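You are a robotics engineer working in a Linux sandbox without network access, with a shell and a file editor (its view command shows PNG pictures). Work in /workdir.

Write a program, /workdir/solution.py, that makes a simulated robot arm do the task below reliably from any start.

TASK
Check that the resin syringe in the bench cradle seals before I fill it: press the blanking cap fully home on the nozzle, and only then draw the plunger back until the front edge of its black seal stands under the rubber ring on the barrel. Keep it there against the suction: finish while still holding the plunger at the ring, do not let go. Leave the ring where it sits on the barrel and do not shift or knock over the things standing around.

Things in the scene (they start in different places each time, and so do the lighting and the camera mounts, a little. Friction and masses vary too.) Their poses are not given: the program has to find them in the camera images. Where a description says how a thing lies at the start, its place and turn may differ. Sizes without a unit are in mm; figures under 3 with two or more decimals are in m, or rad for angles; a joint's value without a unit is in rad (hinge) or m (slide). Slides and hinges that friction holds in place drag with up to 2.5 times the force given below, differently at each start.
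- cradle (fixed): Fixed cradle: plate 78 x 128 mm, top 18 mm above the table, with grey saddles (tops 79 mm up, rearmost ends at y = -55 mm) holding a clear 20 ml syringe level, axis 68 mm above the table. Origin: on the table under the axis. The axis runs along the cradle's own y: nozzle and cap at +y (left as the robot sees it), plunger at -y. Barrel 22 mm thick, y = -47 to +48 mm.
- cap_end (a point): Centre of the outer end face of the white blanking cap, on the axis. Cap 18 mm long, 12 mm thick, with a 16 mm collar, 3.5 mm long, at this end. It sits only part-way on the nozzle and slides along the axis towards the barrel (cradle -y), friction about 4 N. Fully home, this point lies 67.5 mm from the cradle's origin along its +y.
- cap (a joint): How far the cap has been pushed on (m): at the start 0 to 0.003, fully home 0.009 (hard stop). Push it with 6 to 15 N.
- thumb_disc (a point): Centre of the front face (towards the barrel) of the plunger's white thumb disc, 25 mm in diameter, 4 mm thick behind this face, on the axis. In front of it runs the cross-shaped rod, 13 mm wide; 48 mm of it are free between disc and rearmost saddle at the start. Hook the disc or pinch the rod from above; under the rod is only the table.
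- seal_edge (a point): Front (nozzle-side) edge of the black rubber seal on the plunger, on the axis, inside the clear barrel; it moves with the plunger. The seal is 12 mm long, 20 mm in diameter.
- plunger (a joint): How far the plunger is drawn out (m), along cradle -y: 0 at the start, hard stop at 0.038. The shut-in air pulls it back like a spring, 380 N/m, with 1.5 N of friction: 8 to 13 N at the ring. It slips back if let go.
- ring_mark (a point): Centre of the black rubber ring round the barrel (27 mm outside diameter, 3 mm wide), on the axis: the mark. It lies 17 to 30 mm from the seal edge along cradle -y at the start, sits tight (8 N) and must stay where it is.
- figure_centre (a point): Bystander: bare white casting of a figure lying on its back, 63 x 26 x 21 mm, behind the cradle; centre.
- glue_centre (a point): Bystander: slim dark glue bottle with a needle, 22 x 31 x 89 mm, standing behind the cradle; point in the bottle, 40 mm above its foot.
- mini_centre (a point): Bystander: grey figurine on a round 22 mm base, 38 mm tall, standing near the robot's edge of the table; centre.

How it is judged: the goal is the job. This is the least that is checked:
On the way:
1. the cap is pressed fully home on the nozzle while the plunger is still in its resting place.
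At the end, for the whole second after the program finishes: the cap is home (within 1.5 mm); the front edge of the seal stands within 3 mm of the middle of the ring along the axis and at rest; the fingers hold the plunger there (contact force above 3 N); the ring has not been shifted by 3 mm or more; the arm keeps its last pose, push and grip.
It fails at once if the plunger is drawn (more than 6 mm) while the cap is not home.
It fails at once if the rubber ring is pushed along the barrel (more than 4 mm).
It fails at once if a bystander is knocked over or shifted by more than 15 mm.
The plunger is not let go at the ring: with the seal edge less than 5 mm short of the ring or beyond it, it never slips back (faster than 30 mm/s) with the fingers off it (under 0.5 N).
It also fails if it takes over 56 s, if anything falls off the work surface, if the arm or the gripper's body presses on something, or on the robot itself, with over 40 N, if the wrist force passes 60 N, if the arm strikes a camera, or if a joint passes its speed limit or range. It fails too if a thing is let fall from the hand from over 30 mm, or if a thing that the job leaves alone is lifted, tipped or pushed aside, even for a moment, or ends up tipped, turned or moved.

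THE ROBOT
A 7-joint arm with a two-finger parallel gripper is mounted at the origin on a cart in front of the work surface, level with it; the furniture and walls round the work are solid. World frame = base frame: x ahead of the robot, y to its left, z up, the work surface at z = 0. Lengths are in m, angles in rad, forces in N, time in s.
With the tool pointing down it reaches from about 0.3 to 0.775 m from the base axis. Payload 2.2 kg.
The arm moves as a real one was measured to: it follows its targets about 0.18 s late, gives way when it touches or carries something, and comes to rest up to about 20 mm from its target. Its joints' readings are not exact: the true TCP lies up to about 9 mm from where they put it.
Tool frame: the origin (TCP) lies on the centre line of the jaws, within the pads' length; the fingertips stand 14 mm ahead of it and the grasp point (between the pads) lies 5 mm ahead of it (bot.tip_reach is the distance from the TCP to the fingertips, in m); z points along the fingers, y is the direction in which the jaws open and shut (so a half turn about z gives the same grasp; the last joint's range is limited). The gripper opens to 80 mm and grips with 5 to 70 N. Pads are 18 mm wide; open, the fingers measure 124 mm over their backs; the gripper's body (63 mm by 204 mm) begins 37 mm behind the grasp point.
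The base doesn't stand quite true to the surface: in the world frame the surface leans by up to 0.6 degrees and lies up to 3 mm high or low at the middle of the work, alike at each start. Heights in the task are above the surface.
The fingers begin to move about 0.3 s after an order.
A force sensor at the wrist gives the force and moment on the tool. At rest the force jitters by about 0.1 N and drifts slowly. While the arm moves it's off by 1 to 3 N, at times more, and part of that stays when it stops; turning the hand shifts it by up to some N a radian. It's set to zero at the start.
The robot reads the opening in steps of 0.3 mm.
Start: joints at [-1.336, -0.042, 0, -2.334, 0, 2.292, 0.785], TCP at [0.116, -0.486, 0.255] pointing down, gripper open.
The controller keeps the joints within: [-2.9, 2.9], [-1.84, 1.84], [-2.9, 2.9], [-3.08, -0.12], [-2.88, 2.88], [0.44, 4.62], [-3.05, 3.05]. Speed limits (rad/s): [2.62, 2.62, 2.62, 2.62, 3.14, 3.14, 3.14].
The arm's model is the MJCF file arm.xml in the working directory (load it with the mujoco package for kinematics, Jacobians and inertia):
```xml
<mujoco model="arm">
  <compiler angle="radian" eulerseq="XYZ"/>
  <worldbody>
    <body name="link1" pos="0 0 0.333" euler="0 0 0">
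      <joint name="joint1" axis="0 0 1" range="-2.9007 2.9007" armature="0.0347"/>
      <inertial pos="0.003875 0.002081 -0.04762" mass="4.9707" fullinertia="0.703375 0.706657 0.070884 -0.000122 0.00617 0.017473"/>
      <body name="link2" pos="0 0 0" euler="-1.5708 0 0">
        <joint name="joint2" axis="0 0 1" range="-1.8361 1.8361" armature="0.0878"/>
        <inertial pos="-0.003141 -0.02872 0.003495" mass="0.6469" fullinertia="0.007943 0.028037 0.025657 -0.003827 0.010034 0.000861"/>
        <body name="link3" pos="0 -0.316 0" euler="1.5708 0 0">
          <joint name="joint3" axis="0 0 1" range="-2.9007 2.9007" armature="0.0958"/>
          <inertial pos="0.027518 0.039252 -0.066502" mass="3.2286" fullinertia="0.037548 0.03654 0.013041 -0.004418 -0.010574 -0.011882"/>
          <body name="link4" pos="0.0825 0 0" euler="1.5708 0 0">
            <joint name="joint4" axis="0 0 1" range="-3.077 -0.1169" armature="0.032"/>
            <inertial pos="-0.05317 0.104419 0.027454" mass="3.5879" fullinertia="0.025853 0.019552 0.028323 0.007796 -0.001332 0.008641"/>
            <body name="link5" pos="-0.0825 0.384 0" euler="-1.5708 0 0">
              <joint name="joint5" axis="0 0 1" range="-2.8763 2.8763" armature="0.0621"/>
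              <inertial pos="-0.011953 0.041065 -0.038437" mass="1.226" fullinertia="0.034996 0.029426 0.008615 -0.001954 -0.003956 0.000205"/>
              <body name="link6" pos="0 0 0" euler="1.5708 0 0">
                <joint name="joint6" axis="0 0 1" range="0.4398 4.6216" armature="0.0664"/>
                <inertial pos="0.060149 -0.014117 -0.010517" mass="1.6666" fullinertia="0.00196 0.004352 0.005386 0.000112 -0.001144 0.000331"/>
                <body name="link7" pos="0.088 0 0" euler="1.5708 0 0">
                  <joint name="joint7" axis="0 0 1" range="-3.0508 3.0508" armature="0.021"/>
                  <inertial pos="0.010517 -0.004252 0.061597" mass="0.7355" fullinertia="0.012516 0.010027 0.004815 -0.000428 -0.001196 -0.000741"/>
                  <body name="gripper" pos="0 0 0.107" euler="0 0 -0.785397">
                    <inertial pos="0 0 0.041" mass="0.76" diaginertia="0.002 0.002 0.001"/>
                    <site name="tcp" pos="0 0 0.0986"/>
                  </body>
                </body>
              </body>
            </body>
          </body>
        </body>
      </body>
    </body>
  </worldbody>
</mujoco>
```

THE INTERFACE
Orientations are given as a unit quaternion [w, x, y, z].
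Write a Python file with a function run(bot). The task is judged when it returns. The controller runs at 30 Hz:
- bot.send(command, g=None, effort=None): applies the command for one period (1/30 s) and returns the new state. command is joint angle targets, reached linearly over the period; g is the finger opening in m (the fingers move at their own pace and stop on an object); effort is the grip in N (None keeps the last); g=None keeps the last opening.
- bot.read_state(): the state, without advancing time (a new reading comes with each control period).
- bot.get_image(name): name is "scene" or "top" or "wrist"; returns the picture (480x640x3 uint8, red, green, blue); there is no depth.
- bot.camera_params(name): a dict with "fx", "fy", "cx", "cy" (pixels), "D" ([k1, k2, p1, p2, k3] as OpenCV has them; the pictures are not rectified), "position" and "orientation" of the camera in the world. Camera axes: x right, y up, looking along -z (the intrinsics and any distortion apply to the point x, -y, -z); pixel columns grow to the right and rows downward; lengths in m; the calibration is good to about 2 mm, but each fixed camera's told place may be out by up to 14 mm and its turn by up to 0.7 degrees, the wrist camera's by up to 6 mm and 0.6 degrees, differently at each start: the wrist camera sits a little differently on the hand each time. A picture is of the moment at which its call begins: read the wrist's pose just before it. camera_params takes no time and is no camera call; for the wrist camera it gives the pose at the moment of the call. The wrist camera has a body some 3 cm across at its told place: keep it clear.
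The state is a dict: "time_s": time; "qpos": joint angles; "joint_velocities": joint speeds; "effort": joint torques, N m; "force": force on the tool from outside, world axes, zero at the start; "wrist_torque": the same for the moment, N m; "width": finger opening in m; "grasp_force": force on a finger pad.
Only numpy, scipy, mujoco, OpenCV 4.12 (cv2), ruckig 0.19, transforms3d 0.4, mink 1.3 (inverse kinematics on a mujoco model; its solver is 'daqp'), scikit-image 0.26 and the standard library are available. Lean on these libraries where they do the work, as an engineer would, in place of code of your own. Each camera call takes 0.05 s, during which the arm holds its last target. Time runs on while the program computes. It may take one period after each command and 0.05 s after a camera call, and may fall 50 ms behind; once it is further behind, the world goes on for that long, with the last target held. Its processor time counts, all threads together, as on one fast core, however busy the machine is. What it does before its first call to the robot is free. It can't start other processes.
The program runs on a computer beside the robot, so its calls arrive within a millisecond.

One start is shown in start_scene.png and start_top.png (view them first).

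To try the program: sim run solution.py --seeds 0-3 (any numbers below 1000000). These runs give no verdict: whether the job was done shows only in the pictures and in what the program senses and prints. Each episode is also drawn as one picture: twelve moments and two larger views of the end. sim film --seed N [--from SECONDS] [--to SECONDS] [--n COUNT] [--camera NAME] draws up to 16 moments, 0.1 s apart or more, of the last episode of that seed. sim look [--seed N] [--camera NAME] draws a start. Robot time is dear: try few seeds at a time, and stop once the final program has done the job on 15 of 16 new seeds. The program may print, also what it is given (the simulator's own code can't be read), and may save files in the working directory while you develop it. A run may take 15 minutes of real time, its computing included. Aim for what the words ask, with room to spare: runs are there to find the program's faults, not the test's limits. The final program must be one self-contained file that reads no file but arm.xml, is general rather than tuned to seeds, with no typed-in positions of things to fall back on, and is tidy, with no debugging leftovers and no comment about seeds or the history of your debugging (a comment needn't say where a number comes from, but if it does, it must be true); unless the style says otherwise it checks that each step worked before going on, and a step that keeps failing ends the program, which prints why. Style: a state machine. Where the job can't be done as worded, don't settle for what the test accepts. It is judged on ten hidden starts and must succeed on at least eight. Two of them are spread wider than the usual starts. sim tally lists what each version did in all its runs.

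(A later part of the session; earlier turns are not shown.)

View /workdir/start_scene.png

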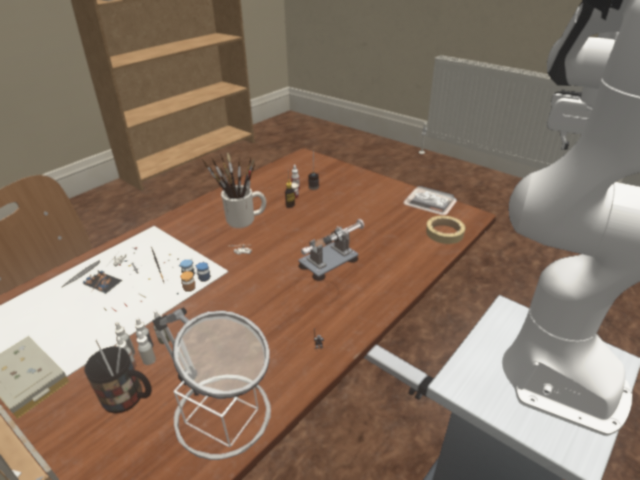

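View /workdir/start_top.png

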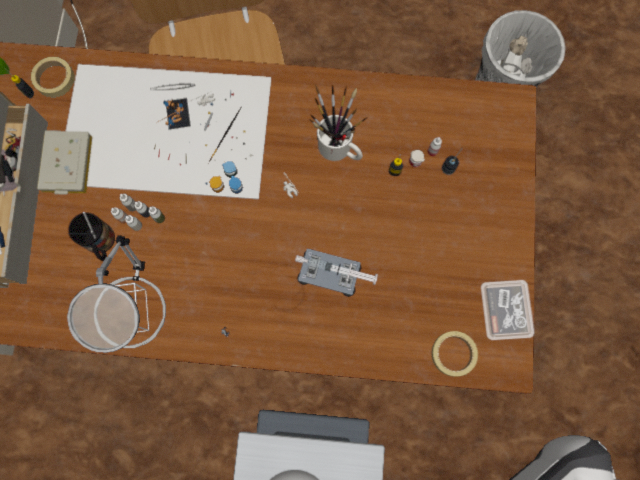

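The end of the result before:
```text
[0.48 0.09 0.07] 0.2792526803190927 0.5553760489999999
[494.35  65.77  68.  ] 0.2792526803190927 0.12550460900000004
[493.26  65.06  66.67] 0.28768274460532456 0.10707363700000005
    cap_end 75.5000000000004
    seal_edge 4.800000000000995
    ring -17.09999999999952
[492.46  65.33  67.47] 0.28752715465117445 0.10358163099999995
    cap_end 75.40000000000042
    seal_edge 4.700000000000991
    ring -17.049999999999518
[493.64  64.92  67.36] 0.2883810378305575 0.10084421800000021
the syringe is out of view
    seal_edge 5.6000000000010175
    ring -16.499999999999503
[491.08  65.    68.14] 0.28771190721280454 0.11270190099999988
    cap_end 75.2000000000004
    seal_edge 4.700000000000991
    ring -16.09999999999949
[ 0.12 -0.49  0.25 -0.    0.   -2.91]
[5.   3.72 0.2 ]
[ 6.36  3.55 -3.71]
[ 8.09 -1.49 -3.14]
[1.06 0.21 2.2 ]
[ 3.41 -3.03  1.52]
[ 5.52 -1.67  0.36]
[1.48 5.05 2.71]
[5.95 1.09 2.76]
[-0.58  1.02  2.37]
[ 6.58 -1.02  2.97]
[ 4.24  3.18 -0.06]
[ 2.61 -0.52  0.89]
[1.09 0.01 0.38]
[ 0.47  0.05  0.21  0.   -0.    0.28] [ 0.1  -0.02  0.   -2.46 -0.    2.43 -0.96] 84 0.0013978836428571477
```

```bash
cd /workdir; cat solution.py wrap.py > r.py; sim run r.py --seeds 1
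```

```text
seed 1: ran (43.33 s, 0.07 s of it while the program computed)
  peaks (forces smoothed over 0.04 s; joint_speed as a share of its limit): {'wrist_N': 16.77, 'joint_speed': 0.36}
  printed:
    [ 0.1 s] wrist camera corrected by [ 5.3  3.9 -0.2] mm
    [ 3.6 s] cradle at [0.495 0.071] m, turned 16.4 deg; cap 7.8 mm from home
    [13.1 s] cap stopped under 12.3 N
    [16.6 s] cap -0.1 mm from home, seal edge 21.7 mm from the ring
    [23.9 s] GRIP_ROD failed: the hand stopped 2.4 mm from its target
    [26.5 s] cap -0.3 mm from home, seal edge 21.7 mm from the ring
    [33.4 s] seal edge 22.2 mm from the ring, pull -0.4 N
    [37.4 s] seal edge 2.5 mm from the ring, pull 9.0 N
    [38.8 s] seal edge 0.1 mm from the ring, pull 9.8 N
    [40.9 s] holding the seal edge 0.2 mm from the ring against 9.9 N: the syringe seals
    1s later gap 0.24999999999989267
    d/e_b810e0.pkl
seed 1 drawn, picture: /workdir/pics/film_4_1.png
1 run
```

```bash
cd /workdir; cat > b.py <<'E'
from solution import *
import pickle,sys
np.set_printoptions(precision=1,suppress=True,linewidth=220,floatmode='fixed',sign=' ')
log,pics,fd=pickle.load(open(sys.argv[1],'rb'));f=Frame((0,0,0),0);f.__dict__.update(fd)
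a,b,n=map(float,sys.argv[2:5])
for c,s,ref,pose,trim,F in log[::int(n)]:
    if a<s['time_s']<b: print('%5.2f'%s['time_s'],'ref',f.to_local(ref[:3])*1e3,'pos',f.to_local(pose[:3])*1e3,'ang',np.degrees(pose[3:]-ref[3:]),'trim',trim[:3]@f.rotation*1e3,np.degrees(trim[3:]),'F',F@f.rotation,'%.1f %.0f'%(s['width']*1e3,s['grasp_force']))
o=[p[3][...,::-1] for p in pics[2:]];o=o[:4]+o[-4:-2];cv2.imwrite('z.png',np.vstack([np.hstack(o[:3]),np.hstack(o[3:6])]))
E
python b.py d/e_b810e0.pkl 3 41 6
```

View /workdir/z.png

```text
 3.20 ref [-35.3   7.4 141.0] pos [-33.0  12.5 137.9] ang [ 0.0  0.2  1.5] trim [ 11.2   0.3   1.8] [ 0.6 -0.1  2.6] F [-0.2  1.6 -0.1] 0.6 0
 3.40 ref [-35.3   7.4 141.0] pos [-29.8  10.7 138.0] ang [ 0.0  0.1  1.7] trim [10.0 -1.1  2.9] [ 0.6 -0.2  2.1] F [-0.5  1.3 -0.2] 0.6 0
 3.60 ref [-35.3   7.4 141.0] pos [-29.8   9.2 138.2] ang [ 0.0  0.1  1.5] trim [10.0 -1.1  2.9] [ 0.6 -0.2  2.1] F [-0.4  1.3 -0.2] 0.6 0
 3.85 ref [-33.7  11.1 137.1] pos [-29.8   9.2 138.2] ang [ 0.0  0.1  1.5] trim [ 6.8 -2.1  4.5] [ 0.6 -0.2  1.2] F [ 0.2  0.0  0.1] 0.6 0
 4.05 ref [-25.6  31.5 116.1] pos [-29.9   9.4 137.9] ang [ 0.0  0.1  1.4] trim [ 5.4 -2.2  4.9] [ 0.6 -0.2  0.7] F [ 0.0 -0.1  0.3] 0.6 0
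 4.25 ref [-12.5  64.1  82.4] pos [-25.5  23.2 126.1] ang [ 0.1 -0.1  1.6] trim [ 5.4 -1.3  3.9] [ 0.6 -0.2  0.6] F [-0.2 -1.4  1.3] 0.6 0
 4.45 ref [-2.7 88.6 57.1] pos [-17.5  57.7  92.7] ang [ 0.1 -0.3  1.6] trim [ 5.9  0.0  2.3] [ 0.6 -0.2  0.4] F [ 0.1 -0.2  0.9] 0.6 0
 4.65 ref [  0.1  95.5  50.0] pos [-8.5 86.9 60.1] ang [ 0.1  0.1  1.7] trim [ 8.3  2.2 -0.7] [ 0.5 -0.2 -0.2] F [ 0.5  0.4  0.1] 0.6 0
 4.85 ref [  0.1  95.5  50.0] pos [-1.0 96.8 45.3] ang [ 0.1  0.4  1.2] trim [10.5  2.5 -0.0] [ 0.5 -0.4 -1.1] F [ 0.2  0.4 -0.4] 0.6 0
 5.05 ref [  0.1  95.5  50.0] pos [  3.7  97.1  45.5] ang [ 0.1  0.2  0.4] trim [ 9.3  1.5  3.1] [ 0.4 -0.6 -1.5] F [-0.2 -0.4  0.4] 0.6 0
 5.25 ref [  0.1  95.5  50.0] pos [  5.0  97.2  46.3] ang [ 0.1  0.0 -0.1] trim [ 6.5  0.5  5.4] [ 0.3 -0.6 -1.5] F [ 0.1  0.0  0.4] 0.6 0
 5.45 ref [  0.1  95.5  50.0] pos [  5.0  97.1  46.3] ang [ 0.1  0.0 -0.2] trim [ 3.6 -0.4  7.6] [ 0.3 -0.6 -1.4] F [ 0.0  0.0  0.3] 0.6 0
 5.65 ref [  0.1  95.5  50.0] pos [  5.6  96.7  47.7] ang [ 0.1 -0.1 -0.2] trim [ 0.5 -1.3  9.5] [ 0.2 -0.6 -1.3] F [-0.0  0.0  0.2] 0.6 0
 5.85 ref [  0.1  95.5  50.0] pos [  6.0  96.4  49.7] ang [ 0.1 -0.3 -0.3] trim [-3.1 -1.9 10.1] [ 0.1 -0.4 -1.1] F [ 0.1  0.0  0.2] 0.6 0
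 6.05 ref [  0.1  95.5  48.8] pos [  3.1  96.2  50.4] ang [ 0.1 -0.3 -0.3] trim [-5.7 -2.4 10.0] [ 0.1 -0.3 -1.0] F [-0.2  0.1 -0.0] 0.6 0
 6.25 ref [  0.1  95.5  39.8] pos [-0.3 96.0 49.6] ang [ 0.1 -0.0 -0.3] trim [-6.3 -2.7  9.6] [ 0.0 -0.2 -0.8] F [ 0.1  0.1  0.3] 0.6 0
 6.45 ref [  0.2  95.5  29.8] pos [-4.5 95.7 46.7] ang [ 0.1  0.4 -0.3] trim [-4.9 -2.8  6.9] [-0.0 -0.3 -0.7] F [-0.1  0.0  0.1] 0.6 0
 6.65 ref [  0.2  95.6  19.8] pos [-5.6 95.7 39.0] ang [ 0.1  0.2 -0.3] trim [-2.3 -2.9  1.9] [-0.0 -0.4 -0.5] F [-0.0  0.2  0.5] 0.6 0
 6.85 ref [  0.3  95.6   9.8] pos [-6.5 95.8 23.5] ang [ 0.1  0.0 -0.3] trim [ 0.6 -3.0 -1.9] [-0.1 -0.5 -0.4] F [ 0.0  0.1 -0.1] 0.6 0
 7.05 ref [  0.3  95.6   5.0] pos [-7.7 95.8  8.3] ang [ 0.0  0.1 -0.3] trim [ 4.6 -3.1 -2.9] [-0.1 -0.5 -0.2] F [-0.4 -0.0 -0.1] 0.6 0
 7.25 ref [  0.3  95.6   5.0] pos [-4.3 96.0  0.7] ang [ 0.0  0.1 -0.4] trim [ 8.4 -3.3 -1.4] [-0.1 -0.6  0.0] F [-0.2  0.2 -0.4] 0.6 0
 7.45 ref [  0.3  95.6   5.0] pos [  1.4  96.2   1.6] ang [ 0.1 -0.3 -0.4] trim [ 9.1 -3.6  1.1] [-0.2 -0.5  0.2] F [-0.2 -0.2  0.1] 0.6 0
 7.65 ref [  0.3  95.6   5.0] pos [  3.9  96.3   3.0] ang [ 0.1 -0.6 -0.4] trim [ 7.4 -4.0  2.6] [-0.2 -0.2  0.5] F [-0.0 -0.0  0.1] 0.6 0
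 7.85 ref [  0.3  95.6   5.0] pos [  3.9  96.3   3.1] ang [ 0.1 -0.6 -0.4] trim [ 5.3 -4.5  3.7] [-0.2  0.1  0.7] F [-0.0 -0.1  0.1] 0.6 0
 8.05 ref [  0.3  95.6   5.0] pos [  3.5  96.3   2.9] ang [ 0.1 -0.5 -0.4] trim [ 3.2 -4.9  4.9] [-0.3  0.4  0.9] F [ 0.1 -0.1  0.3] 0.6 0
 8.25 ref [  0.3  95.6   5.0] pos [  2.3  96.2   2.4] ang [ 0.0 -0.1 -0.3] trim [ 1.7 -5.3  6.3] [-0.3  0.6  1.1] F [ 0.2 -0.0  0.1] 0.6 0
 8.45 ref [  0.3  95.6   5.0] pos [  1.6  96.1   2.1] ang [ 0.0  0.1 -0.2] trim [ 0.7 -5.6  8.0] [-0.3  0.6  1.3] F [-0.0 -0.1  0.2] 0.6 0
 8.65 ref [  0.3  95.6   5.0] pos [  1.5  95.8   2.5] ang [-0.0  0.1 -0.0] trim [-0.0 -5.8  9.7] [-0.3  0.5  1.3] F [-0.0  0.1  0.0] 0.6 0
 8.85 ref [  0.3  95.6   5.0] pos [  2.0  95.6   4.1] ang [-0.0  0.1  0.0] trim [-0.9 -5.8 10.6] [-0.3  0.5  1.3] F [ 0.1 -0.1  0.0] 0.6 0
 9.05 ref [  0.3  95.6   5.0] pos [  2.4  95.6   5.5] ang [-0.0  0.0  0.0] trim [-2.0 -5.8 10.7] [-0.3  0.4  1.3] F [-0.1 -0.0  0.0] 0.6 0
 9.25 ref [  0.3  95.6   5.0] pos [  2.5  95.6   5.7] ang [-0.0 -0.0  0.0] trim [-2.3 -5.8 10.6] [-0.3  0.4  1.3] F [ 0.1 -0.1  0.1] 0.6 0
 9.45 ref [  0.3  93.1   5.0] pos [  2.5  95.5   5.7] ang [-0.0 -0.0  0.0] trim [-3.3 -5.8 10.2] [-0.3  0.4  1.3] F [-0.2  0.0  0.0] 0.6 0
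 9.65 ref [  0.3  90.1   5.0] pos [  2.3  93.6   5.5] ang [-0.0  0.0  0.0] trim [-4.6 -5.8  9.9] [-0.3  0.4  1.3] F [-0.0  0.3  0.2] 0.6 0
 9.85 ref [  0.3  87.1   5.0] pos [  1.2  90.1   4.8] ang [-0.0  0.1 -0.0] trim [-5.4 -5.8  9.8] [-0.3  0.4  1.3] F [-0.1 -0.0  0.3] 0.6 0
10.05 ref [  0.3  84.1   5.0] pos [  0.3  86.9   4.5] ang [-0.0  0.2 -0.0] trim [-5.6 -5.8 10.0] [-0.3  0.3  1.3] F [-0.1  0.1 -0.2] 0.6 0
10.25 ref [  0.3  81.1   5.0] pos [-0.1 83.9  4.9] ang [-0.0  0.2 -0.0] trim [-5.4 -5.8 10.2] [-0.3  0.1  1.3] F [ 0.1 -0.1  0.3] 0.6 0
10.45 ref [  0.3  78.1   5.0] pos [-0.2 82.7  5.1] ang [-0.0  0.2  0.1] trim [-5.1 -5.8 10.2] [-0.3  0.0  1.3] F [ 0.3  2.3 -0.3] 0.6 2
10.65 ref [  0.3  75.1   5.0] pos [-0.2 82.6  5.1] ang [-0.0  0.2  0.2] trim [-4.8 -5.8 10.1] [-0.3 -0.1  1.2] F [ 0.1  3.5 -0.2] 0.6 2
10.85 ref [  0.3  72.1   5.0] pos [-0.2 82.6  5.1] ang [-0.0  0.2  0.2] trim [-4.5 -5.8 10.0] [-0.3 -0.2  1.1] F [-0.1  5.3 -0.1] 0.6 3
11.05 ref [  0.3  69.1   4.9] pos [-0.2 82.5  5.1] ang [-0.0  0.2  0.2] trim [-4.2 -5.8  9.9] [-0.3 -0.4  1.0] F [-0.2  7.0 -0.0] 0.6 4
11.25 ref [  0.3  66.2   4.9] pos [-0.2 82.4  5.1] ang [ 0.0  0.2  0.2] trim [-3.9 -5.8  9.8] [-0.3 -0.5  0.9] F [-0.3  8.5 -0.0] 0.6 4
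11.45 ref [  0.3  63.8   4.9] pos [-0.2 81.7  5.1] ang [ 0.0  0.2  0.2] trim [-3.6 -5.8  9.7] [-0.3 -0.6  0.7] F [-0.3  9.1 -0.1] 0.6 5
11.65 ref [  0.3  61.4   4.9] pos [-0.1 79.3  5.1] ang [ 0.1  0.2  0.1] trim [-3.3 -5.8  9.6] [-0.3 -0.7  0.7] F [-0.1  9.1 -0.3] 0.6 5
11.85 ref [  0.3  59.0   4.9] pos [-0.1 76.8  5.1] ang [ 0.1  0.2 -0.0] trim [-3.1 -5.8  9.6] [-0.3 -0.9  0.7] F [-0.2  9.1 -0.7] 0.6 5
12.05 ref [  0.3  56.6   4.9] pos [  0.0  74.5   5.0] ang [ 0.1  0.1 -0.1] trim [-2.9 -5.8  9.5] [-0.4 -1.0  0.7] F [-0.5  8.8 -0.1] 0.6 7
12.25 ref [  0.3  54.8   4.9] pos [  0.0  74.1   5.0] ang [ 0.1  0.1 -0.0] trim [-2.7 -5.8  9.5] [-0.4 -1.0  0.7] F [-0.8 10.2  0.2] 0.6 5
12.45 ref [  0.3  53.4   4.9] pos [  0.0  74.1   5.0] ang [ 0.1  0.0  0.0] trim [-2.6 -5.8  9.5] [-0.5 -1.1  0.7] F [-1.0 10.9  0.4] 0.6 6
12.65 ref [  0.3  52.3   4.9] pos [  0.0  74.1   5.0] ang [ 0.2  0.0  0.0] trim [-2.4 -5.8  9.4] [-0.6 -1.1  0.7] F [-1.1 11.5  0.5] 0.6 6
12.85 ref [  0.3  51.6   4.9] pos [  0.0  74.0   5.0] ang [ 0.2  0.0  0.0] trim [-2.2 -5.8  9.4] [-0.7 -1.1  0.7] F [-1.3 11.9  0.6] 0.6 6
13.05 ref [  0.3  51.1   4.9] pos [  0.0  74.0   5.0] ang [ 0.2  0.0  0.0] trim [-2.1 -5.8  9.3] [-0.8 -1.1  0.7] F [-1.4 12.2  0.7] 0.6 6
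13.25 ref [  0.3  52.2   4.9] pos [  0.0  74.0   5.0] ang [ 0.1  0.0  0.1] trim [ -1.9 -15.0   9.2] [-0.9 -1.1  0.7] F [-0.1  0.3  0.1] 0.6 7
13.45 ref [  0.3  65.1   4.9] pos [  0.0  73.8   5.0] ang [ 0.3  0.0  0.1] trim [ -1.8 -26.0   9.2] [-1.0 -1.1  0.6] F [-0.3  4.3  0.3] 0.6 8
13.65 ref [  0.3  81.8   5.0] pos [-0.0 74.0  5.0] ang [ 0.2  0.0  0.3] trim [ -1.7 -30.5   9.1] [-1.0 -1.1  0.6] F [-0.4  1.9  0.2] 0.6 6
13.85 ref [  0.3  94.5   5.0] pos [-0.1 74.4  5.0] ang [ 0.0  0.0  0.8] trim [ -1.5 -29.1   9.1] [-1.1 -1.2  0.3] F [-0.0 -3.2  0.1] 0.6 3
14.05 ref [  0.3  95.6   5.1] pos [-0.1 74.7  5.0] ang [-0.1 -0.0  0.9] trim [ -1.3 -19.2   9.1] [-1.0 -1.2 -0.2] F [ 0.1 -0.9 -0.3] 0.6 1
14.25 ref [  0.3  95.6  14.0] pos [  0.5  76.8   5.4] ang [-0.3 -0.2  0.4] trim [-1.2 -8.0  9.1] [-0.9 -1.1 -0.6] F [ 1.6 -4.2 -0.3] 0.6 0
14.45 ref [  0.2  95.5  35.5] pos [  3.1  87.6  10.9] ang [-0.3 -0.8  0.2] trim [-1.6 -3.8 10.0] [-0.8 -1.0 -0.6] F [ 1.0 -3.6 -0.9] 0.6 0
14.65 ref [  0.1  95.5  49.1] pos [  5.9  94.0  29.9] ang [-0.4 -1.0  0.3] trim [-3.2 -2.8 12.9] [-0.7 -0.6 -0.7] F [ 1.3 -2.8 -0.9] 0.6 0
14.85 ref [  0.1  95.4  50.0] pos [  5.5  93.4  51.5] ang [-0.5 -0.9  0.3] trim [-6.6 -1.9 14.7] [-0.4 -0.1 -0.9] F [ 0.0 -0.1  0.0] 0.6 0
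15.05 ref [-0.9 86.4 51.7] pos [  0.9  92.7  57.8] ang [-0.6 -0.6  0.3] trim [-8.2 -0.5 11.1] [-0.1  0.3 -1.1] F [-0.4 -0.1  0.2] 0.6 0
15.25 ref [-4.1 58.0 56.8] pos [-3.5 87.9 54.9] ang [-0.6 -0.1 -0.4] trim [-7.9 -0.6  9.7] [ 0.0  0.4 -1.1] F [-0.6  0.6 -0.8] 13.0 0
15.45 ref [-8.4 19.9 63.8] pos [-5.2 64.4 55.1] ang [-0.7  0.2 -1.3] trim [-7.8 -1.9  9.8] [ 0.1  0.4 -1.0] F [ 0.1  0.6 -0.3] 32.5 0
15.65 ref [-11.3  -6.0  68.5] pos [-8.1 21.1 61.7] ang [-0.7  0.3 -1.5] trim [-7.9 -3.5 10.3] [ 0.2  0.4 -0.7] F [-0.6 -0.0 -0.6] 36.0 0
15.85 ref [-12.0 -12.8  69.7] pos [-12.2 -11.3  68.9] ang [-0.6  0.2 -1.5] trim [-7.9 -3.5 10.8] [ 0.5  0.3 -0.1] F [-0.3 -0.6 -0.9] 36.0 0
16.05 ref [-12.0 -12.8  69.7] pos [-13.8 -18.6  71.5] ang [-0.4  0.1 -0.9] trim [-7.0 -0.3 10.0] [ 0.8  0.2  0.6] F [-0.4 -0.4 -0.1] 36.0 0
16.25 ref [-12.0 -12.8  69.7] pos [-14.1 -16.5  71.0] ang [-0.1  0.2 -0.3] trim [-5.8  2.5  9.1] [ 0.9  0.1  0.9] F [-0.5  0.2 -0.4] 36.0 0
16.45 ref [-12.0 -12.8  69.7] pos [-13.8 -13.8  71.0] ang [ 0.0  0.1  0.1] trim [-5.6  2.8  9.0] [ 0.9  0.1  0.9] F [-0.3  0.1 -0.4] 36.0 0
16.70 ref [-12.0 -13.0  69.7] pos [-13.6 -12.8  71.0] ang [ 0.0  0.1  0.2] trim [-5.3  2.8  8.8] [ 0.9  0.1  0.9] F [ 0.0 -0.0  0.0] 36.0 0
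16.90 ref [-10.0 -22.7  66.4] pos [-13.6 -12.8  71.0] ang [ 0.1  0.1  0.2] trim [-4.4  2.7  8.1] [ 0.9 -0.0  0.8] F [ 0.0 -0.1  0.0] 36.0 0
17.10 ref [ -4.8 -48.8  57.7] pos [-14.2 -16.0  70.8] ang [ 0.1  0.1  0.3] trim [-3.7  1.5  7.3] [ 0.8 -0.1  0.8] F [ 0.2  0.8  0.2] 36.0 0
17.30 ref [ -0.7 -69.2  50.9] pos [-16.6 -39.0  66.7] ang [ 0.2  0.4  0.3] trim [-1.6 -1.5  5.4] [ 0.8 -0.1  0.7] F [-0.3  0.2 -0.3] 36.0 0
17.50 ref [ -0.1 -72.3  49.9] pos [-12.6 -66.1  58.1] ang [ 0.2  0.5  0.0] trim [ 4.8 -5.7  0.8] [ 0.7 -0.4  0.6] F [-0.0 -1.0 -0.2] 36.0 0
17.70 ref [ -0.1 -72.3  49.9] pos [ -4.9 -75.3  50.0] ang [ 0.2  0.4 -0.1] trim [ 9.7 -5.3 -1.1] [ 0.6 -0.6  0.7] F [-0.0 -0.4 -0.1] 36.0 0
17.90 ref [ -0.1 -72.3  49.9] pos [  0.7 -76.7  46.5] ang [ 0.1  0.2 -0.1] trim [10.4 -2.9  0.2] [ 0.5 -0.8  0.7] F [ 0.4 -0.1 -0.0] 36.0 0
18.10 ref [ -0.1 -72.3  49.9] pos [  2.7 -75.7  46.8] ang [ 0.1  0.1  0.1] trim [ 9.1 -0.5  2.2] [ 0.4 -0.9  0.7] F [ 0.2 -0.0  0.2] 36.0 0
18.30 ref [ -0.1 -72.3  49.9] pos [  3.4 -73.6  46.8] ang [ 0.1  0.0  0.3] trim [ 7.2  0.7  4.0] [ 0.4 -0.9  0.5] F [ 0.2 -0.2  0.2] 36.0 0
18.50 ref [ -0.1 -72.3  49.9] pos [  3.6 -72.9  46.9] ang [ 0.1  0.0  0.4] trim [ 5.0  1.1  5.8] [ 0.3 -0.9  0.3] F [ 0.1 -0.2  0.1] 36.0 0
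18.70 ref [ -0.1 -72.3  49.9] pos [  3.6 -72.9  46.9] ang [ 0.1  0.0  0.4] trim [ 2.8  1.5  7.6] [ 0.3 -1.0  0.0] F [ 0.0 -0.2  0.1] 36.0 0
18.90 ref [ -0.1 -72.3  49.9] pos [  4.0 -73.0  47.8] ang [ 0.1 -0.1  0.4] trim [ 0.5  1.8  9.2] [ 0.3 -1.0 -0.2] F [ 0.0 -0.2  0.1] 36.0 0
19.10 ref [ -0.1 -72.3  49.9] pos [  4.3 -73.1  49.5] ang [ 0.0 -0.2  0.4] trim [-2.1  2.3  9.8] [ 0.2 -0.9 -0.5] F [ 0.1 -0.3  0.0] 36.0 0
19.30 ref [ -0.1 -72.3  49.7] pos [  2.2 -72.5  50.2] ang [ 0.0 -0.2  0.4] trim [-4.1  2.6  9.7] [ 0.2 -0.7 -0.7] F [ 0.1  0.0 -0.1] 36.0 0
19.50 ref [ -0.0 -72.3  43.8] pos [ -0.1 -71.8  50.1] ang [ 0.1 -0.0  0.4] trim [-4.6  2.4  9.4] [ 0.2 -0.7 -1.0] F [ 0.1  0.1 -0.1] 36.0 0
19.70 ref [ -0.0 -72.3  35.8] pos [ -2.6 -71.1  48.2] ang [ 0.1  0.2  0.3] trim [-3.8  2.0  7.7] [ 0.2 -0.7 -1.2] F [-0.1  0.2  0.0] 36.0 0
19.90 ref [ -0.0 -72.3  27.8] pos [ -4.4 -70.5  43.9] ang [ 0.0 -0.1  0.1] trim [-1.9  1.2  3.4] [ 0.1 -0.8 -1.3] F [ 0.1 -0.0  0.2] 36.0 0
20.10 ref [ -0.0 -72.2  19.8] pos [ -4.8 -70.3  32.8] ang [ 0.0 -0.2  0.0] trim [ 0.4  0.2 -0.8] [ 0.1 -0.7 -1.3] F [-0.3  0.3  0.2] 36.0 0
20.30 ref [ -0.0 -72.2  11.8] pos [ -6.4 -69.8  19.1] ang [ 0.0 -0.1 -0.0] trim [ 3.3 -0.9 -2.2] [ 0.1 -0.6 -1.3] F [ 0.4  0.7 -0.1] 36.0 0
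20.50 ref [ -0.0 -72.2   5.2] pos [ -5.5 -69.9   9.1] ang [ 0.0  0.0 -0.0] trim [ 6.6 -2.2 -1.8] [ 0.1 -0.6 -1.3] F [ 0.0  0.3 -0.5] 36.0 0
20.70 ref [ -0.0 -72.2   4.9] pos [ -2.0 -70.9   3.1] ang [ 0.0  0.1 -0.0] trim [ 8.6 -3.2 -1.0] [ 0.1 -0.7 -1.3] F [-0.2  0.1 -0.2] 36.0 0
20.90 ref [ -0.0 -72.2   4.9] pos [  1.3 -71.8   2.1] ang [-0.0 -0.1 -0.0] trim [ 8.6 -3.7  0.6] [ 0.1 -0.7 -1.3] F [-0.0 -0.0 -0.2] 36.0 0
21.10 ref [ -0.0 -72.2   4.9] pos [  2.6 -72.2   2.9] ang [-0.0 -0.2 -0.0] trim [ 7.2 -3.7  2.0] [ 0.1 -0.6 -1.3] F [ 0.1  0.3 -0.0] 36.0 0
21.30 ref [ -0.0 -72.2   4.9] pos [  2.7 -72.3   2.9] ang [-0.0 -0.2 -0.0] trim [ 5.6 -3.7  3.1] [ 0.1 -0.4 -1.3] F [ 0.1  0.2 -0.1] 36.0 0
21.50 ref [ -0.0 -72.2   4.9] pos [  2.6 -72.6   2.9] ang [-0.0 -0.2 -0.1] trim [ 4.0 -3.6  4.3] [ 0.1 -0.3 -1.2] F [-0.0  0.2 -0.0] 36.0 0
21.70 ref [ -0.0 -72.2   4.9] pos [  2.5 -72.9   2.9] ang [-0.0 -0.2 -0.1] trim [ 2.5 -3.2  5.5] [ 0.2 -0.2 -1.2] F [ 0.0  0.2  0.1] 36.0 0
21.90 ref [ -0.0 -72.2   4.9] pos [  2.5 -72.9   2.9] ang [-0.0 -0.2 -0.1] trim [ 1.0 -2.8  6.7] [ 0.2 -0.0 -1.1] F [ 0.0  0.2  0.1] 36.0 0
22.10 ref [ -0.0 -72.2   4.9] pos [  2.5 -72.9   2.9] ang [-0.0 -0.2 -0.1] trim [-0.4 -2.3  7.8] [ 0.2  0.1 -1.1] F [ 0.1  0.3  0.0] 36.0 0
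22.30 ref [ -0.0 -72.2   4.9] pos [  2.5 -73.0   2.9] ang [-0.0 -0.2 -0.1] trim [-1.9 -1.9  9.0] [ 0.2  0.2 -1.0] F [ 0.1  0.2  0.0] 36.0 0
22.50 ref [ -0.0 -72.2   4.9] pos [  2.3 -72.9   3.2] ang [-0.0 -0.1 -0.1] trim [-3.4 -1.5 10.1] [ 0.3  0.3 -1.0] F [ 0.0  0.3  0.0] 36.0 0
22.70 ref [ -0.0 -72.2   4.9] pos [  2.1 -72.8   4.3] ang [ 0.0 -0.0 -0.1] trim [-4.0 -1.3 10.5] [ 0.3  0.4 -0.9] F [ 0.0  0.3  0.1] 36.0 0
22.90 ref [ -0.0 -72.2   4.9] pos [  2.0 -72.8   5.1] ang [ 0.0 -0.0 -0.1] trim [-4.0 -1.3 10.5] [ 0.3  0.4 -0.9] F [ 0.2  0.3  0.0] 36.0 0
23.10 ref [ -0.0 -72.2   4.9] pos [  1.8 -72.8   5.1] ang [ 0.0 -0.0 -0.1] trim [-4.0 -1.3 10.5] [ 0.3  0.4 -0.9] F [ 0.1  0.4 -0.0] 36.0 0
23.30 ref [ -0.0 -72.2   8.8] pos [  1.7 -72.7   5.1] ang [ 0.0  0.0 -0.1] trim [-5.1 -0.9 10.4] [ 0.3  0.4 -0.9] F [ 0.1 -0.0  0.1] 36.0 0
23.50 ref [ -0.0 -72.3  28.0] pos [  1.2 -72.6   7.4] ang [ 0.0  0.1 -0.1] trim [-5.7 -0.7 10.8] [ 0.3  0.3 -0.8] F [-0.1 -0.1 -0.4] 36.0 0
23.70 ref [ -0.0 -72.3  46.5] pos [  2.0 -73.0  23.1] ang [ 0.1  0.2 -0.1] trim [-6.1 -0.6 12.9] [ 0.2  0.3 -0.8] F [-0.5 -0.3 -0.4] 36.0 0
23.90 ref [ -0.1 -72.3  49.9] pos [  2.6 -73.3  47.3] ang [ 0.1  0.1 -0.1] trim [-7.4 -0.1 15.2] [ 0.2  0.2 -0.8] F [ 0.1 -0.4  0.3] 36.0 0
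24.10 ref [ -0.9 -67.9  51.3] pos [  0.1 -72.7  58.2] ang [ 0.0 -0.2 -0.1] trim [-8.3  0.3 11.9] [ 0.2  0.3 -0.7] F [ 0.2  0.2 -0.0] 36.0 0
24.30 ref [ -5.4 -45.6  58.8] pos [ -4.6 -70.4  55.5] ang [ 0.2  0.3 -0.0] trim [-7.7  0.9  9.6] [ 0.1  0.3 -0.7] F [-0.1 -0.5 -0.3] 36.0 0
24.50 ref [-10.5 -20.4  67.3] pos [ -7.1 -52.4  56.0] ang [ 0.3  0.6  0.1] trim [-7.3  2.7  9.9] [ 0.1  0.2 -0.7] F [-0.0 -1.0 -1.1] 36.0 0
24.70 ref [-12.1 -12.4  70.0] pos [ -8.8 -21.5  64.8] ang [ 0.2  0.3  0.3] trim [-7.9  5.4 11.6] [ 0.0  0.0 -0.8] F [-0.3  0.8 -1.0] 36.0 0
24.90 ref [-12.1 -12.4  70.0] pos [-12.4  -6.8  72.3] ang [ 0.1 -0.1  0.3] trim [-8.5  3.9 11.6] [-0.1  0.0 -0.9] F [-0.0  0.9 -0.5] 36.0 0
25.10 ref [-12.1 -12.4  70.0] pos [-14.8  -6.7  73.4] ang [ 0.1 -0.2  0.1] trim [-7.3  0.4  9.6] [-0.1  0.1 -1.1] F [ 0.0  0.0 -0.6] 36.0 0
25.30 ref [-12.1 -12.4  70.0] pos [-15.3  -8.9  73.3] ang [ 0.1 -0.1 -0.1] trim [-5.5 -2.3  7.6] [-0.2  0.2 -1.1] F [ 0.1  0.1 -0.4] 36.0 0
25.50 ref [-12.1 -12.4  70.0] pos [-15.8 -11.4  73.2] ang [ 0.1 -0.1 -0.4] trim [-3.4 -3.5  5.6] [-0.3  0.3 -0.9] F [-0.1 -0.0 -0.4] 36.0 0
25.70 ref [-12.1 -12.4  70.0] pos [-15.9 -12.0  73.2] ang [ 0.1 -0.1 -0.5] trim [-1.2 -3.8  3.7] [-0.3  0.4 -0.6] F [ 0.0  0.1 -0.5] 36.0 0
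25.90 ref [-12.1 -12.4  70.0] pos [-16.4 -11.9  72.0] ang [ 0.1  0.0 -0.5] trim [ 1.2 -4.0  2.1] [-0.4  0.4 -0.3] F [ 0.0  0.2 -0.5] 36.0 0
26.10 ref [-12.1 -12.4  70.0] pos [-16.8 -11.8  70.2] ang [ 0.1  0.2 -0.5] trim [ 4.0 -4.3  1.6] [-0.5  0.3 -0.0] F [-0.0 -0.1 -0.5] 36.0 0
26.30 ref [-12.1 -12.4  70.0] pos [-14.8 -12.2  69.6] ang [ 0.1  0.2 -0.4] trim [ 5.3 -4.5  1.6] [-0.5  0.2  0.1] F [ 0.1 -0.0 -0.7] 36.0 0
26.50 ref [-12.1 -12.4  70.0] pos [-13.0 -12.6  69.5] ang [ 0.0  0.1 -0.3] trim [ 5.3 -4.5  1.6] [-0.5  0.2  0.1] F [-0.0  0.0 -0.7] 36.0 0
26.75 ref [-11.2 -16.8  68.5] pos [-12.8 -12.6  69.4] ang [ 0.0  0.1 -0.3] trim [ 5.7 -4.4  2.0] [-0.5  0.2  0.3] F [-0.1  0.0  0.2] 36.0 0
26.95 ref [ -6.7 -39.0  61.1] pos [-11.8 -14.5  69.1] ang [-0.0  0.1 -0.4] trim [ 6.0 -4.8  2.0] [-0.5  0.1  0.4] F [-0.2  0.7  0.4] 36.0 0
27.15 ref [ -1.6 -64.2  52.6] pos [ -8.7 -32.8  64.7] ang [-0.1  0.2 -0.7] trim [ 6.4 -6.6  1.2] [-0.5  0.1  0.5] F [-0.4  0.9  0.7] 36.0 0
27.35 ref [ -0.0 -72.0  50.0] pos [ -4.5 -62.4  55.6] ang [-0.0  0.4 -0.8] trim [ 7.7 -9.4 -0.6] [-0.5 -0.0  0.8] F [-0.2 -0.4  0.5] 36.0 0
27.55 ref [ -0.0 -72.0  50.0] pos [ -0.5 -76.9  47.9] ang [-0.0  0.5 -0.6] trim [ 8.9 -8.4 -0.8] [-0.5 -0.3  1.2] F [-0.0 -0.7 -0.1] 36.0 0
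27.75 ref [ -0.0 -72.0  50.0] pos [  1.7 -77.6  46.1] ang [-0.1  0.3 -0.2] trim [ 8.2 -5.1  1.4] [-0.4 -0.5  1.5] F [ 0.0 -0.0  0.2] 36.0 0
27.95 ref [ -0.0 -72.0  50.0] pos [  2.7 -76.1  46.3] ang [-0.1  0.2  0.0] trim [ 6.9 -2.1  3.6] [-0.4 -0.7  1.5] F [-0.1  0.1  0.2] 36.0 0
28.15 ref [ -0.0 -72.0  50.0] pos [  3.5 -73.6  46.4] ang [-0.1  0.1  0.3] trim [ 5.0 -0.5  5.8] [-0.3 -0.7  1.4] F [ 0.2  0.1  0.2] 36.0 0
28.35 ref [ -0.0 -72.0  50.0] pos [  3.9 -72.7  46.6] ang [-0.1  0.1  0.4] trim [ 2.7  0.0  8.0] [-0.3 -0.8  1.1] F [ 0.1 -0.1  0.1] 36.0 0
28.55 ref [ -0.0 -72.0  50.0] pos [  4.6 -72.9  48.3] ang [-0.1 -0.1  0.4] trim [ 0.2  0.5  9.5] [-0.2 -0.8  0.9] F [ 0.1 -0.2  0.2] 36.0 0
28.75 ref [ -0.0 -72.0  50.0] pos [  4.6 -73.0  50.1] ang [-0.2 -0.2  0.4] trim [-2.7  1.1  9.8] [-0.1 -0.7  0.6] F [ 0.0 -0.0  0.2] 36.0 0
28.95 ref [ -0.0 -72.0  49.9] pos [  2.1 -72.2  50.5] ang [-0.2 -0.1  0.4] trim [-4.7  1.5  9.6] [ 0.0 -0.6  0.4] F [-0.1  0.0 -0.0] 36.0 0
29.15 ref [ -0.0 -72.0  44.0] pos [ -0.3 -71.5  50.2] ang [-0.1  0.0  0.4] trim [-5.0  1.4  9.3] [ 0.1 -0.6  0.1] F [ 0.1  0.1 -0.0] 36.0 0
29.35 ref [ -0.0 -72.0  35.9] pos [ -2.8 -70.8  48.3] ang [-0.1  0.2  0.4] trim [-4.2  0.9  7.6] [ 0.1 -0.7 -0.1] F [-0.2  0.1 -0.0] 36.0 0
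29.55 ref [ -0.0 -72.0  27.9] pos [ -4.4 -70.3  44.1] ang [-0.1  0.0  0.4] trim [-2.2  0.1  3.3] [ 0.2 -0.8 -0.3] F [-0.2  0.2  0.2] 36.0 0
29.75 ref [ -0.0 -72.0  19.9] pos [ -4.8 -70.0  32.9] ang [-0.2 -0.1  0.4] trim [ 0.1 -0.8 -0.8] [ 0.2 -0.7 -0.6] F [ 0.1  0.1  0.1] 36.0 0
29.95 ref [ -0.0 -72.0  11.9] pos [ -6.3 -69.4  19.1] ang [-0.1 -0.0  0.3] trim [ 3.0 -2.0 -2.3] [ 0.3 -0.7 -0.7] F [-0.1 -0.1 -0.1] 36.0 0
30.15 ref [ -0.0 -72.0   5.4] pos [ -5.4 -69.6   9.3] ang [ 0.0  0.0  0.2] trim [ 6.2 -3.3 -1.8] [ 0.3 -0.7 -0.8] F [-0.3  0.2  0.0] 36.0 0
30.35 ref [ -0.0 -72.0   5.0] pos [ -1.9 -70.6   3.3] ang [ 0.0  0.1  0.1] trim [ 8.2 -4.5 -1.0] [ 0.3 -0.7 -0.9] F [-0.1  0.2 -0.1] 36.0 0
30.55 ref [ -0.0 -72.0   5.0] pos [  1.2 -72.0   2.2] ang [ 0.0 -0.1  0.0] trim [ 8.2 -4.8  0.6] [ 0.3 -0.7 -0.9] F [ 0.2  0.1 -0.2] 36.0 0
30.75 ref [ -0.0 -72.0   5.0] pos [  2.4 -72.8   3.0] ang [-0.0 -0.2 -0.0] trim [ 7.0 -4.5  1.9] [ 0.3 -0.6 -0.9] F [ 0.0  0.3  0.1] 36.0 0
30.95 ref [ -0.0 -72.0   5.0] pos [  2.4 -72.8   3.1] ang [-0.0 -0.2 -0.0] trim [ 5.5 -4.0  3.1] [ 0.3 -0.5 -0.9] F [-0.1  0.2  0.0] 36.0 0
31.15 ref [ -0.0 -72.0   5.0] pos [  2.4 -72.8   3.1] ang [-0.0 -0.2 -0.0] trim [ 4.1 -3.5  4.3] [ 0.3 -0.4 -0.9] F [-0.1  0.2 -0.1] 36.0 0
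31.35 ref [ -0.0 -72.0   5.0] pos [  2.4 -72.8   3.1] ang [-0.0 -0.2 -0.0] trim [ 2.6 -3.0  5.4] [ 0.4 -0.2 -0.9] F [-0.1  0.2 -0.0] 36.0 0
31.55 ref [ -0.0 -72.0   5.0] pos [  2.4 -72.8   3.1] ang [-0.0 -0.2 -0.0] trim [ 1.1 -2.5  6.6] [ 0.4 -0.1 -0.9] F [-0.1  0.2  0.0] 36.0 0
31.75 ref [ -0.0 -72.0   5.0] pos [  2.4 -72.8   3.1] ang [-0.0 -0.2 -0.0] trim [-0.3 -2.1  7.8] [ 0.4  0.0 -0.9] F [-0.2  0.2 -0.0] 36.0 0
31.95 ref [ -0.0 -72.0   5.0] pos [  2.4 -72.8   3.1] ang [-0.0 -0.2 -0.0] trim [-1.8 -1.6  8.9] [ 0.4  0.2 -0.9] F [-0.1  0.2 -0.1] 36.0 0
32.15 ref [ -0.0 -72.0   5.0] pos [  2.2 -72.8   3.3] ang [-0.0 -0.1 -0.0] trim [-3.2 -1.1 10.1] [ 0.5  0.3 -0.8] F [-0.2  0.2 -0.2] 36.0 0
32.35 ref [ -0.0 -72.0   5.0] pos [  2.0 -72.7   4.4] ang [ 0.0 -0.0 -0.0] trim [-3.8 -0.9 10.5] [ 0.5  0.3 -0.8] F [-0.3  0.1  0.0] 36.0 0
32.55 ref [ -0.0 -72.0   5.0] pos [  2.0 -72.7   5.3] ang [ 0.0 -0.0 -0.0] trim [-3.8 -0.9 10.5] [ 0.5  0.3 -0.8] F [-0.1 -0.0  0.0] 36.0 0
32.75 ref [ -0.0 -72.0   5.0] pos [  1.9 -72.7   5.2] ang [ 0.0 -0.0 -0.0] trim [-3.8 -0.9 10.5] [ 0.5  0.3 -0.8] F [-0.1 -0.1  0.1] 36.0 0
32.95 ref [ -0.0 -72.0   5.0] pos [  1.9 -72.7   5.2] ang [ 0.0 -0.0 -0.0] trim [-3.8 -0.9 10.5] [ 0.5  0.3 -0.8] F [-0.1 -0.1  0.1] 20.2 0
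33.15 ref [ -0.0 -72.0   5.0] pos [ -0.2 -72.9   5.1] ang [ 0.1  0.3 -0.1] trim [-3.8 -0.9 10.5] [ 0.5  0.3 -0.8] F [ 4.3  0.4 -6.1] 13.0 40
33.35 ref [ -0.2 -72.9   5.1] pos [ -0.2 -72.9   5.1] ang [ 0.0  0.0 -0.0] trim [-3.6  0.0 10.4] [ 0.4 -0.0 -0.7] F [ 4.6 -0.4 -5.4] 13.0 40
33.60 ref [  0.7 -74.6   4.0] pos [ -0.2 -72.9   5.1] ang [ 0.0  0.0 -0.0] trim [-3.6  0.0 10.4] [ 0.4 -0.0 -0.7] F [ 4.6 -0.4 -5.3] 13.0 40
33.80 ref [  1.6 -77.1   3.0] pos [ -0.2 -72.9   5.1] ang [ 0.0  0.0 -0.0] trim [-3.6 -0.6 10.4] [ 0.4 -0.0 -0.7] F [ 4.6 -0.4 -5.3] 13.0 40
34.00 ref [  2.6 -79.6   1.9] pos [ -0.2 -73.0   5.1] ang [-0.0 -0.0 -0.0] trim [-3.6 -2.7 10.4] [ 0.4 -0.0 -0.7] F [ 4.7  0.8 -5.3] 13.0 40
34.20 ref [  3.5 -82.1   0.8] pos [ -0.2 -74.0   5.1] ang [-0.0 -0.0 -0.1] trim [-3.6 -6.0 10.4] [ 0.4 -0.0 -0.7] F [ 4.5  2.1 -5.6] 13.0 40
34.40 ref [  4.3 -84.6  -0.1] pos [ -0.1 -77.4   5.0] ang [-0.0 -0.1 -0.5] trim [-3.6 -9.3 10.4] [ 0.4  0.0 -0.5] F [ 3.3  3.0 -3.9] 13.0 40
34.60 ref [  4.9 -87.1  -0.8] pos [ -0.1 -80.6   5.0] ang [-0.0 -0.1 -0.5] trim [ -3.6 -12.1  10.4] [ 0.4  0.1 -0.2] F [ 2.8  4.4 -2.7] 13.0 40
34.80 ref [  5.3 -89.6  -1.2] pos [  0.1 -84.0   4.9] ang [-0.1 -0.2 -0.3] trim [ -3.6 -14.4  10.4] [ 0.4  0.2  0.0] F [ 1.9  5.4 -2.0] 12.7 40
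35.00 ref [  5.7 -92.1  -1.5] pos [  0.1 -86.8   4.8] ang [-0.0 -0.2 -0.2] trim [ -3.6 -16.3  10.4] [ 0.5  0.3  0.2] F [ 1.7  6.3 -1.3] 12.7 40
35.20 ref [  6.0 -93.6  -1.7] pos [  0.2 -89.3   4.8] ang [ 0.1 -0.0 -0.1] trim [ -3.6 -18.2  10.4] [ 0.4  0.4  0.3] F [ 1.3  7.5 -0.9] 13.0 40
35.40 ref [  6.2 -93.6  -1.9] pos [  0.3 -91.3   4.7] ang [ 0.1  0.1 -0.1] trim [ -3.6 -19.9  10.4] [ 0.4  0.3  0.3] F [ 0.9  8.2 -0.7] 13.0 40
35.60 ref [  6.3 -93.6  -2.0] pos [  0.3 -92.0   4.7] ang [ 0.1  0.1 -0.1] trim [ -3.6 -21.0  10.4] [ 0.3  0.3  0.4] F [ 0.5  8.4 -0.4] 13.0 40
35.80 ref [  6.4 -93.6  -2.1] pos [  0.3 -92.5   4.7] ang [ 0.1  0.1 -0.1] trim [ -3.6 -21.8  10.4] [ 0.2  0.2  0.4] F [ 0.6  8.6 -0.3] 13.0 40
36.00 ref [  6.5 -93.6  -2.1] pos [  0.3 -92.8   4.7] ang [ 0.1  0.1 -0.1] trim [ -3.6 -22.3  10.4] [ 0.1  0.2  0.4] F [ 0.4  8.8 -0.2] 13.0 40
36.20 ref [  6.6 -93.6  -2.2] pos [  0.3 -93.0   4.7] ang [ 0.2  0.1 -0.1] trim [ -3.6 -22.7  10.4] [ 0.0  0.2  0.5] F [ 0.4  8.9 -0.2] 13.0 40
36.40 ref [  6.6 -93.6  -2.2] pos [  0.3 -93.1   4.7] ang [ 0.2  0.1 -0.1] trim [ -3.6 -23.1  10.4] [-0.0  0.1  0.5] F [ 0.3  8.9 -0.2] 13.0 40
36.60 ref [  6.7 -93.6  -2.3] pos [  0.4 -93.2   4.7] ang [ 0.2  0.1 -0.1] trim [ -3.6 -23.3  10.4] [-0.1  0.1  0.6] F [ 0.4  9.0 -0.2] 13.0 40
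36.80 ref [  6.8 -93.6  -2.3] pos [  0.4 -93.2   4.7] ang [ 0.2  0.1 -0.1] trim [ -3.6 -23.6  10.4] [-0.2  0.1  0.6] F [ 0.3  9.0 -0.2] 13.0 40
37.00 ref [  6.8 -93.6  -2.3] pos [  0.4 -93.2   4.7] ang [ 0.2  0.1 -0.1] trim [ -3.6 -23.8  10.4] [-0.3  0.0  0.7] F [ 0.3  9.0 -0.2] 13.0 40
37.20 ref [  6.9 -93.6  -2.4] pos [  0.4 -93.3   4.7] ang [ 0.2  0.1 -0.1] trim [ -3.6 -24.0  10.4] [-0.4  0.0  0.7] F [ 0.4  9.0 -0.2] 13.0 40
37.40 ref [  6.9 -93.6  -2.4] pos [  0.4 -93.3   4.7] ang [ 0.2  0.1 -0.1] trim [ -3.6 -24.0  10.4] [-0.4  0.0  0.7] F [ 0.3  9.0 -0.2] 13.0 40
37.65 ref [  7.0 -95.3  -2.4] pos [  0.4 -93.3   4.7] ang [ 0.2  0.0 -0.1] trim [ -3.6 -24.2  10.4] [-0.5 -0.0  0.8] F [ 0.3  9.0 -0.2] 13.0 40
37.85 ref [  7.0 -95.8  -2.5] pos [  0.4 -94.2   4.7] ang [ 0.2  0.0 -0.1] trim [ -3.6 -24.8  10.4] [-0.6 -0.0  0.8] F [ 0.3  9.3 -0.2] 13.0 40
38.05 ref [  7.1 -95.8  -2.5] pos [  0.4 -94.9   4.7] ang [ 0.2  0.0 -0.1] trim [ -3.6 -25.4  10.4] [-0.7 -0.1  0.8] F [ 0.2  9.7 -0.1] 13.0 40
38.25 ref [  7.1 -95.8  -2.5] pos [  0.4 -95.2   4.7] ang [ 0.1  0.0 -0.0] trim [ -3.6 -25.9  10.4] [-0.8 -0.1  0.9] F [ 0.3  9.8 -0.2] 13.0 40
38.45 ref [  7.2 -95.8  -2.5] pos [  0.4 -95.5   4.7] ang [ 0.1  0.0  0.1] trim [ -3.6 -26.2  10.4] [-0.8 -0.1  0.9] F [ 0.4  9.7 -0.1] 13.0 40
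38.65 ref [  7.3 -95.8  -2.5] pos [  0.4 -95.7   4.7] ang [ 0.1  0.0  0.1] trim [ -3.6 -26.3  10.4] [-0.9 -0.1  0.8] F [ 0.3  9.8 -0.2] 13.0 40
38.90 ref [  7.3 -95.8  -2.5] pos [  0.4 -95.7   4.6] ang [ 0.1  0.0  0.1] trim [ -3.6 -26.3  10.4] [-0.9 -0.1  0.8] F [ 0.4  9.8 -0.1] 13.0 40
39.10 ref [  7.3 -95.8  -2.5] pos [  0.4 -95.7   4.7] ang [ 0.1  0.0  0.1] trim [ -3.6 -26.3  10.4] [-0.9 -0.1  0.8] F [ 0.4  9.9  0.0] 13.0 40
39.30 ref [  7.3 -95.8  -2.5] pos [  0.4 -95.7   4.7] ang [ 0.1  0.0  0.1] trim [ -3.6 -26.3  10.4] [-0.9 -0.1  0.8] F [ 0.3  9.9 -0.0] 13.0 40
39.55 ref [  7.3 -95.8  -2.5] pos [  0.4 -95.7   4.7] ang [ 0.1  0.0  0.1] trim [ -3.6 -26.3  10.4] [-0.9 -0.1  0.8] F [ 0.3  9.8  0.0] 13.0 40
39.75 ref [  7.3 -95.8  -2.5] pos [  0.4 -95.7   4.7] ang [ 0.1  0.0  0.1] trim [ -3.6 -26.3  10.4] [-0.9 -0.1  0.8] F [ 0.4  9.8 -0.0] 13.0 40
39.95 ref [  7.3 -95.8  -2.5] pos [  0.4 -95.7   4.7] ang [ 0.1  0.0  0.1] trim [ -3.6 -26.3  10.4] [-0.9 -0.1  0.8] F [ 0.3  9.9 -0.0] 13.0 40
40.15 ref [  7.3 -95.8  -2.5] pos [  0.4 -95.7   4.6] ang [ 0.1  0.0  0.1] trim [ -3.6 -26.3  10.4] [-0.9 -0.1  0.8] F [ 0.3  9.9  0.0] 13.0 40
40.35 ref [  7.3 -95.8  -2.5] pos [  0.4 -95.7   4.7] ang [ 0.1  0.0  0.1] trim [ -3.6 -26.3  10.4] [-0.9 -0.1  0.8] F [ 0.3  9.9  0.0] 13.0 40
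40.55 ref [  7.3 -95.8  -2.5] pos [  0.4 -95.7   4.7] ang [ 0.1  0.0  0.1] trim [ -3.6 -26.3  10.4] [-0.9 -0.1  0.8] F [ 0.3  9.9 -0.0] 13.0 40
40.75 ref [  7.3 -95.8  -2.5] pos [  0.4 -95.7   4.7] ang [ 0.1  0.0  0.1] trim [ -3.6 -26.3  10.4] [-0.9 -0.1  0.8] F [ 0.3  9.9  0.0] 13.0 40
```

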